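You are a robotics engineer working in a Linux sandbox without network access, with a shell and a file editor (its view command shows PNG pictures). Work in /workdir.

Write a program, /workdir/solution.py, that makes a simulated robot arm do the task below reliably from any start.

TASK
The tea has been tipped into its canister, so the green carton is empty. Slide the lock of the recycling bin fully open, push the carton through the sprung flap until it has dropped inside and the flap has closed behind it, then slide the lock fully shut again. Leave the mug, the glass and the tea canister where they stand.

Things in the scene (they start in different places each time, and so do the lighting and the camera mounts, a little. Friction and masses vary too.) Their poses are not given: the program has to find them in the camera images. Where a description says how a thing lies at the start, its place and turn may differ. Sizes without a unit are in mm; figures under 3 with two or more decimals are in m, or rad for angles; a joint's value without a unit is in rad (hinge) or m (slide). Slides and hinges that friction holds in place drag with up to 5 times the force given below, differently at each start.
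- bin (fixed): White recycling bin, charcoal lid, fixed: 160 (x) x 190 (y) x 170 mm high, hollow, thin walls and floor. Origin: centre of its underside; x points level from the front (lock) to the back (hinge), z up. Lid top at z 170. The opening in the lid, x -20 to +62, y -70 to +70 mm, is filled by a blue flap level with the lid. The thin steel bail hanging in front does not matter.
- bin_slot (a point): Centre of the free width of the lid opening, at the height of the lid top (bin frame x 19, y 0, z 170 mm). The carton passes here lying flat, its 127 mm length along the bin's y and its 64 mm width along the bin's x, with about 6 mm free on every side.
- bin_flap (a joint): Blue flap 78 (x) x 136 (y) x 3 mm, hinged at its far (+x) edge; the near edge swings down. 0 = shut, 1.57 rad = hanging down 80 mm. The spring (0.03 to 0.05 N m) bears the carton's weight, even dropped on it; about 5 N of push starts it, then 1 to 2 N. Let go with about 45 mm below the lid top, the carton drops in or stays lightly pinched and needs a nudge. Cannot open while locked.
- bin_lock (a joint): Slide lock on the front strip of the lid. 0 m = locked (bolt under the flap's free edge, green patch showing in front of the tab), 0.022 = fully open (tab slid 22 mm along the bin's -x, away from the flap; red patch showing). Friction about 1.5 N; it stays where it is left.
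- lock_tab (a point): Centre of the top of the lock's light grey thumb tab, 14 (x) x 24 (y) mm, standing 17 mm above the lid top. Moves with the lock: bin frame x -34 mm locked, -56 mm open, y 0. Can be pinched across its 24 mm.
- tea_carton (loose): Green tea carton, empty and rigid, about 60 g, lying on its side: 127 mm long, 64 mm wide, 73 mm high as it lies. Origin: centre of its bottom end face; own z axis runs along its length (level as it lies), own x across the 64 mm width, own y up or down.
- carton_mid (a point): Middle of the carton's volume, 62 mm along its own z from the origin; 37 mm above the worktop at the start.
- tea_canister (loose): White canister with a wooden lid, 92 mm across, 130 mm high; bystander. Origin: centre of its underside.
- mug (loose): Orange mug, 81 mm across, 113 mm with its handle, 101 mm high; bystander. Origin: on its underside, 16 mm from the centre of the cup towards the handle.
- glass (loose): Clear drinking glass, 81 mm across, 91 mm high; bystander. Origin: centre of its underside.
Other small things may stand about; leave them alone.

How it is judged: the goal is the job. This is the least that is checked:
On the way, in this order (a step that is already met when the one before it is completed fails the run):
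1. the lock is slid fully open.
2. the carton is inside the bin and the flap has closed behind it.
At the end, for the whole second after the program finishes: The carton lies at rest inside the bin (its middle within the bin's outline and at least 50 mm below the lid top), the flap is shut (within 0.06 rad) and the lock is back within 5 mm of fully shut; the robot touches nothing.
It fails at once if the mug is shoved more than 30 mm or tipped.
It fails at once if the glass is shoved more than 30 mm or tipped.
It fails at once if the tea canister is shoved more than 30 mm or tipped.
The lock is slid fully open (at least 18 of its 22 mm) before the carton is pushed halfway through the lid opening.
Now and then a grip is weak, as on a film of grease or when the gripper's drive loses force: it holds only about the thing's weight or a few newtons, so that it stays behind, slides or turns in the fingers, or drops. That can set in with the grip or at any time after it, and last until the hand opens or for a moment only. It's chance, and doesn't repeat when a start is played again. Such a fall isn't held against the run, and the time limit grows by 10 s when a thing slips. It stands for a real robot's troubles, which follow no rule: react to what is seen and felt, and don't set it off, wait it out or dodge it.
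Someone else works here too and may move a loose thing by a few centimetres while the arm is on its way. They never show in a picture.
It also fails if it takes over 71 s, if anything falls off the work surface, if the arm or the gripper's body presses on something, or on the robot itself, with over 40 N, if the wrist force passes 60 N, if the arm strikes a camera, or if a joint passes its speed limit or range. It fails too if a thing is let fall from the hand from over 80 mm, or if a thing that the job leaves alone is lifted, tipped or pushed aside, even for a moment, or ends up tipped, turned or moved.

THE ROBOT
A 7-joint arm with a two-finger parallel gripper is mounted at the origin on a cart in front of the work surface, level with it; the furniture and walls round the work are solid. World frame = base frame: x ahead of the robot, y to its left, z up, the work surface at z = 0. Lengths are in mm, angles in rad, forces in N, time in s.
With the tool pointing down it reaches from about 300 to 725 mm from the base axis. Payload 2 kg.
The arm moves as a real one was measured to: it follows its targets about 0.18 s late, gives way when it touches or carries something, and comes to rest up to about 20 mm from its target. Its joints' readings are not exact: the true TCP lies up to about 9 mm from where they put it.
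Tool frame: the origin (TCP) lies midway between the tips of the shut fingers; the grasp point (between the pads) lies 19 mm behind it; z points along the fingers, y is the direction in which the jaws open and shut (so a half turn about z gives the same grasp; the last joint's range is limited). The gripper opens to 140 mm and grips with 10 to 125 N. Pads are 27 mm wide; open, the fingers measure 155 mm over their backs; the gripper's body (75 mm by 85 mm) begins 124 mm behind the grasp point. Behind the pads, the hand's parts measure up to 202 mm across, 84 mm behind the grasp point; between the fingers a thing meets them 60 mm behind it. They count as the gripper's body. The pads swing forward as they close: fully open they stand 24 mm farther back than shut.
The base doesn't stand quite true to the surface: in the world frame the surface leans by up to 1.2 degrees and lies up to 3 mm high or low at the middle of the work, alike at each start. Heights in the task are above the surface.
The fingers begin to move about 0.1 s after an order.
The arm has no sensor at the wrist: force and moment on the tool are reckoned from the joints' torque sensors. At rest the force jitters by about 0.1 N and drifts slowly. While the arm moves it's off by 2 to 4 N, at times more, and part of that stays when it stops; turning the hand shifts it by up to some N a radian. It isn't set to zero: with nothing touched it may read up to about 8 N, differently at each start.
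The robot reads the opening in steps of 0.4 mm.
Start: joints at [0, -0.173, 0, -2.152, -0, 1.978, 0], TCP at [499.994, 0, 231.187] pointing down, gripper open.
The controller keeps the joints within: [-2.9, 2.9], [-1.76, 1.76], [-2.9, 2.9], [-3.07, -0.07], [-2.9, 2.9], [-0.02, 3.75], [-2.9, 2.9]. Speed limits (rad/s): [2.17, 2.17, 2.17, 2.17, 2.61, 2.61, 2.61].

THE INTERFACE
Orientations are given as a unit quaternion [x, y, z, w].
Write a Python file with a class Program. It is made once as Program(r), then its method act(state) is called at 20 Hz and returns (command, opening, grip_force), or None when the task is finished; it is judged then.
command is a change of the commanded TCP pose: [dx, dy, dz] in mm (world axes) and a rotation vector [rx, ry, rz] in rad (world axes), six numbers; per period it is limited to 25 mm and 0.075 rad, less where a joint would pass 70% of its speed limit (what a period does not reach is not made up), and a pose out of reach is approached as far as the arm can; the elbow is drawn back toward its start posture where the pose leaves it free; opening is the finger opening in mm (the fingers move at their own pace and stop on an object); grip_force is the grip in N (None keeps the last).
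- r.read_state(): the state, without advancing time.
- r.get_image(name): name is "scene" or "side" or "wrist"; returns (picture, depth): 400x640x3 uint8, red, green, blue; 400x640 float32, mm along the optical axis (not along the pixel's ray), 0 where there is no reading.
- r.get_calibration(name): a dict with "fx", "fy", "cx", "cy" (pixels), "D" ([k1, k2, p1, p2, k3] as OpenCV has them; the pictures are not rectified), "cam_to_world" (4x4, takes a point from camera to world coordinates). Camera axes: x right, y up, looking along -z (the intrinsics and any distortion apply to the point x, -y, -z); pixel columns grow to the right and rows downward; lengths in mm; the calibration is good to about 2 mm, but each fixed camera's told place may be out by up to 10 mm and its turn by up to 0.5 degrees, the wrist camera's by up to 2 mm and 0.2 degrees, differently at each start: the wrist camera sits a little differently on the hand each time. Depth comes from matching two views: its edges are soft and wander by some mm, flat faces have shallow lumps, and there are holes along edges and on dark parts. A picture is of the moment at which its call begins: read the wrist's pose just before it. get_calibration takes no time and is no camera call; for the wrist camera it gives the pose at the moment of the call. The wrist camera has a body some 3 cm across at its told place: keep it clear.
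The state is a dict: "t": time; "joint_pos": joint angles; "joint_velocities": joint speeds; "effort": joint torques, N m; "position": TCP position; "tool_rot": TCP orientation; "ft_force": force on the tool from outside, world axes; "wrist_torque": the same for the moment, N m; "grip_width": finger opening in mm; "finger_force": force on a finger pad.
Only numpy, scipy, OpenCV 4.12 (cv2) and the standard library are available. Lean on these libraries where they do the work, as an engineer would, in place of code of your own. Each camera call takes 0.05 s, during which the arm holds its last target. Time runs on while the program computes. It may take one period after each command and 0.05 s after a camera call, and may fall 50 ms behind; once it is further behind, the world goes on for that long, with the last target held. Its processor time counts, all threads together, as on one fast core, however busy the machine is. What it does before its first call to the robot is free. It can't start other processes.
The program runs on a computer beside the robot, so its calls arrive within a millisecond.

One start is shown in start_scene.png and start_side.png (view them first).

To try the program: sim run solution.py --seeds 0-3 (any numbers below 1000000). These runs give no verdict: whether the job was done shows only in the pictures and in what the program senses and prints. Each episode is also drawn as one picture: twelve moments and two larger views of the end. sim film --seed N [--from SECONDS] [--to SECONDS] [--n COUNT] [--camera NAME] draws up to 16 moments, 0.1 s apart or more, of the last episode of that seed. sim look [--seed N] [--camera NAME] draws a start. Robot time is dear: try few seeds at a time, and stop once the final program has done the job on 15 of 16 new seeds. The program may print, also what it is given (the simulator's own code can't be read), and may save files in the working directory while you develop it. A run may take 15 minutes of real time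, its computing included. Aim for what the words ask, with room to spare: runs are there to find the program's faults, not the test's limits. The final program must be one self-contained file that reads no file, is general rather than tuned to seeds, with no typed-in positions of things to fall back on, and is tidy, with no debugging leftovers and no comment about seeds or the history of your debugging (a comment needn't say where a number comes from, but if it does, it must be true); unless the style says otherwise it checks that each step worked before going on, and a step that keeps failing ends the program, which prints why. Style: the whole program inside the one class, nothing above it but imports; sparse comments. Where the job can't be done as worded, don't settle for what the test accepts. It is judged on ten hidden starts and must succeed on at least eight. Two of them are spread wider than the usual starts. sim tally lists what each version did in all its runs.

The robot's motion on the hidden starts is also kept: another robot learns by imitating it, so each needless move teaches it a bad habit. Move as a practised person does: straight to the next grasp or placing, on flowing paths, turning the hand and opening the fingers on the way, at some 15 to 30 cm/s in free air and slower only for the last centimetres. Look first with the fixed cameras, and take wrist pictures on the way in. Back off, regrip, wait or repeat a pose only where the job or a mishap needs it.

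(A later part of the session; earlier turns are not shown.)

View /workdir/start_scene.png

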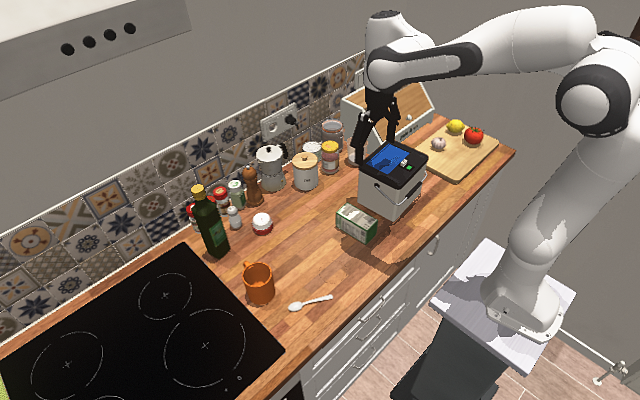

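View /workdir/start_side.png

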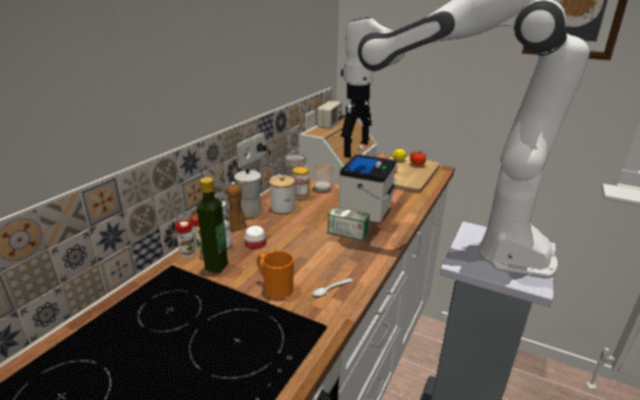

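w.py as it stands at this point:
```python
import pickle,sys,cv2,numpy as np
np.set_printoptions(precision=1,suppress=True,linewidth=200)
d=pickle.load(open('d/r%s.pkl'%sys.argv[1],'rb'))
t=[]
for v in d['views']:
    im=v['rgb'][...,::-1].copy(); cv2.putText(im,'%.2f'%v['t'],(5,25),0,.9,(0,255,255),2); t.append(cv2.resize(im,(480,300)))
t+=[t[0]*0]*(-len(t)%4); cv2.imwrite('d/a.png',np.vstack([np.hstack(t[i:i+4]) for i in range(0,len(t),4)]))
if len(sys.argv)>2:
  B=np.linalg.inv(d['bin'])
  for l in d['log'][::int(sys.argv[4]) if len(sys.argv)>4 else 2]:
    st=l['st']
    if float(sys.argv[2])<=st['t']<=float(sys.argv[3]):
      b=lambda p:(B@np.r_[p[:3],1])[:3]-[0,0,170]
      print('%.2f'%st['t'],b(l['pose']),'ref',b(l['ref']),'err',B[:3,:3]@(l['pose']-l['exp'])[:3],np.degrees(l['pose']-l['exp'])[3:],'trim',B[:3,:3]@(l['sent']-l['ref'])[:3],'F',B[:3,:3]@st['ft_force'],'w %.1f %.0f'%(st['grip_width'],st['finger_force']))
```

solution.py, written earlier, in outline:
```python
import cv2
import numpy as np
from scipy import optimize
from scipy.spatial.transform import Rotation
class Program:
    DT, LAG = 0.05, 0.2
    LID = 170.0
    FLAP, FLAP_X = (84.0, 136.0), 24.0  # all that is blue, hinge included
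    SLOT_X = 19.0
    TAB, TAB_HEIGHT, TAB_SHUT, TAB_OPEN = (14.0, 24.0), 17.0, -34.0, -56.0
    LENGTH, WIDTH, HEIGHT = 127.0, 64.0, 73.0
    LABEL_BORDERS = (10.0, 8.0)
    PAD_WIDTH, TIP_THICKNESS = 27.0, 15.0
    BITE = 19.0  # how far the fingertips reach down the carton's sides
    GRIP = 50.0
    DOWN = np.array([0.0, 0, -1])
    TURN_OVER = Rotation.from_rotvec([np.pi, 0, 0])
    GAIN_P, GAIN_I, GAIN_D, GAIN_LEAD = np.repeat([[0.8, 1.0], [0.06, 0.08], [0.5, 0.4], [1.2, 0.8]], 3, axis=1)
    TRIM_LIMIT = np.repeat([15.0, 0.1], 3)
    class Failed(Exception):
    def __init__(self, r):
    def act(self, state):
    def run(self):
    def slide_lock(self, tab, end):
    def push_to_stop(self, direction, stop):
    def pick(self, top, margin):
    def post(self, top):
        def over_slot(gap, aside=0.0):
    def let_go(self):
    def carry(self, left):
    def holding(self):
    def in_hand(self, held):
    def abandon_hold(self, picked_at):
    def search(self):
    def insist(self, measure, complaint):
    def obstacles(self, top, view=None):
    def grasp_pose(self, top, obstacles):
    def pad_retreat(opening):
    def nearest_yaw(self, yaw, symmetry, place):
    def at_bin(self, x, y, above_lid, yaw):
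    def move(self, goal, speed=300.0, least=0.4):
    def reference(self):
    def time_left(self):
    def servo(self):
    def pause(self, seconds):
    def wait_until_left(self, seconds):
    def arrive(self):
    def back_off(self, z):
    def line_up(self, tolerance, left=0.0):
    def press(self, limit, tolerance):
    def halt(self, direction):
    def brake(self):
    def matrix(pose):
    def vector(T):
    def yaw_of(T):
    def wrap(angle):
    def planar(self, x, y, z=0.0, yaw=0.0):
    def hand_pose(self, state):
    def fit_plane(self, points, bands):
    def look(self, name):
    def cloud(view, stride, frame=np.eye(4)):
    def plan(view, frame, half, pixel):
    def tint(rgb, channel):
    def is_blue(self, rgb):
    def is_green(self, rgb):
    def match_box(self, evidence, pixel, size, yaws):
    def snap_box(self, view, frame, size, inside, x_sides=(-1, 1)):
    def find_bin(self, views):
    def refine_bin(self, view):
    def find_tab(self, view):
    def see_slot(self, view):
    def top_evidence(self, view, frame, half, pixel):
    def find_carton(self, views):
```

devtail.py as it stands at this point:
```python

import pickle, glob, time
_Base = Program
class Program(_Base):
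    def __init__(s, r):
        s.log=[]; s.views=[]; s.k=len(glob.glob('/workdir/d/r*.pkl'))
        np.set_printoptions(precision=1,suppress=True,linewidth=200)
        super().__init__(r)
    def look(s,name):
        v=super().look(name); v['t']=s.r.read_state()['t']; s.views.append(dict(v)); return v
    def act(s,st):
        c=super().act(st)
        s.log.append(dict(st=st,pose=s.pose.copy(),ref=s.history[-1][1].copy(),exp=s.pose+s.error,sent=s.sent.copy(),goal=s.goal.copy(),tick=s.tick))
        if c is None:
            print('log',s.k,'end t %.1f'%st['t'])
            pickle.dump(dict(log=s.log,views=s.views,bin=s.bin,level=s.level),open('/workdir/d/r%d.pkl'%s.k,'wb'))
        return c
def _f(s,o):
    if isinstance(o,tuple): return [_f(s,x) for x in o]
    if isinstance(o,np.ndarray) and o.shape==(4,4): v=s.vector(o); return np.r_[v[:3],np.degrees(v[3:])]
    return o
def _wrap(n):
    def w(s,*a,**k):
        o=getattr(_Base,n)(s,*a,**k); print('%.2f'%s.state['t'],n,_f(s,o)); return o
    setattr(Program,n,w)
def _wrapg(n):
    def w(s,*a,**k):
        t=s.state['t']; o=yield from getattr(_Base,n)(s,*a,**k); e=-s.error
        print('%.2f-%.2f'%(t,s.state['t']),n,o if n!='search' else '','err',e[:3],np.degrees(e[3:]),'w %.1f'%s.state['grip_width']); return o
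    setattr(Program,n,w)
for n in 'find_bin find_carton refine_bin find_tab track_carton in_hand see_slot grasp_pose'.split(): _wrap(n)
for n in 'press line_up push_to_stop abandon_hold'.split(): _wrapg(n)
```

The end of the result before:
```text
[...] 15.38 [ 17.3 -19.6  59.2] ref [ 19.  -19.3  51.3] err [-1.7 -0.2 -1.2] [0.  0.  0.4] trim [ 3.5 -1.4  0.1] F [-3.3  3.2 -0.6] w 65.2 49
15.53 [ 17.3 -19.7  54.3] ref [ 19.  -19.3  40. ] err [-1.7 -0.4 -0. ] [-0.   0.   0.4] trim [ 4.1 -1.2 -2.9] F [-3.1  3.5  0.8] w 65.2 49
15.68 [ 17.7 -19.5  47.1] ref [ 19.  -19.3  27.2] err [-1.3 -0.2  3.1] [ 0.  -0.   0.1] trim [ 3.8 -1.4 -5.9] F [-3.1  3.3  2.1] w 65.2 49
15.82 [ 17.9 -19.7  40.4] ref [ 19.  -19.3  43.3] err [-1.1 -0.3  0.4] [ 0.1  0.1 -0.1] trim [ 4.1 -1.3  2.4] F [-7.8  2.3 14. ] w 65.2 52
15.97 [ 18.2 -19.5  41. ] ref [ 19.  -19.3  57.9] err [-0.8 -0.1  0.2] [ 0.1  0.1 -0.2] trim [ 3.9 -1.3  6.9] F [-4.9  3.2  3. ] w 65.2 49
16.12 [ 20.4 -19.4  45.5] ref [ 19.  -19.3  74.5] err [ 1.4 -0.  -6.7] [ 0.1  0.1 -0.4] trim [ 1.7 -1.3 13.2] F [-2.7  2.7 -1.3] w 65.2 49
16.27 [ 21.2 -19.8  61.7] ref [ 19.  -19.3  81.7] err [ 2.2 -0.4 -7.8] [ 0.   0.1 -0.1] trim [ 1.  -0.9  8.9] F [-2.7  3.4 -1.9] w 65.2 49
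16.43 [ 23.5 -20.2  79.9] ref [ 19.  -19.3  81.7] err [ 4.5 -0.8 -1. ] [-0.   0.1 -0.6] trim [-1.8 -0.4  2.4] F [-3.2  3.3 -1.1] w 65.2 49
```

```bash
cd /workdir; sed -i "s/s.k=len(glob.glob('\/workdir\/d\/r\*.pkl'))/s.k=int(abs(r.read_state()['ft_force'][0])*1e6)%100000/" devtail.py; sim film --seed 21 --from 5.2 --to 10.2 --n 6 --camera side; cat > t5.py <<'E'
import pickle,numpy as np
from solution import Program
np.set_printoptions(precision=1,suppress=True,linewidth=200)
d=pickle.load(open('d/r1.pkl','rb'));p=Program.__new__(Program);p.size=(127,64,73)
for v in d['views'][6:9]:
    T=p.fit_carton(v,v['hand']@p.planar(19,0,22));x=p.vector(np.linalg.inv(v['hand'])@T);print(v['t'],x[:3],np.degrees(x[3:]))
E
python3 t5.py; python3 w.py 1
```

View /workdir/d/a.png

```text
picture: /workdir/pics/part_1_21.png
6.625 [18.9  3.  21.7] [ -1.9  -0.8 -17.2]
7.675 [19.1  3.4 21.6] [ -1.8  -0.7 -17.3]
10.875 [19.1  3.3 21.6] [ -1.9  -0.7 -17.2]
```

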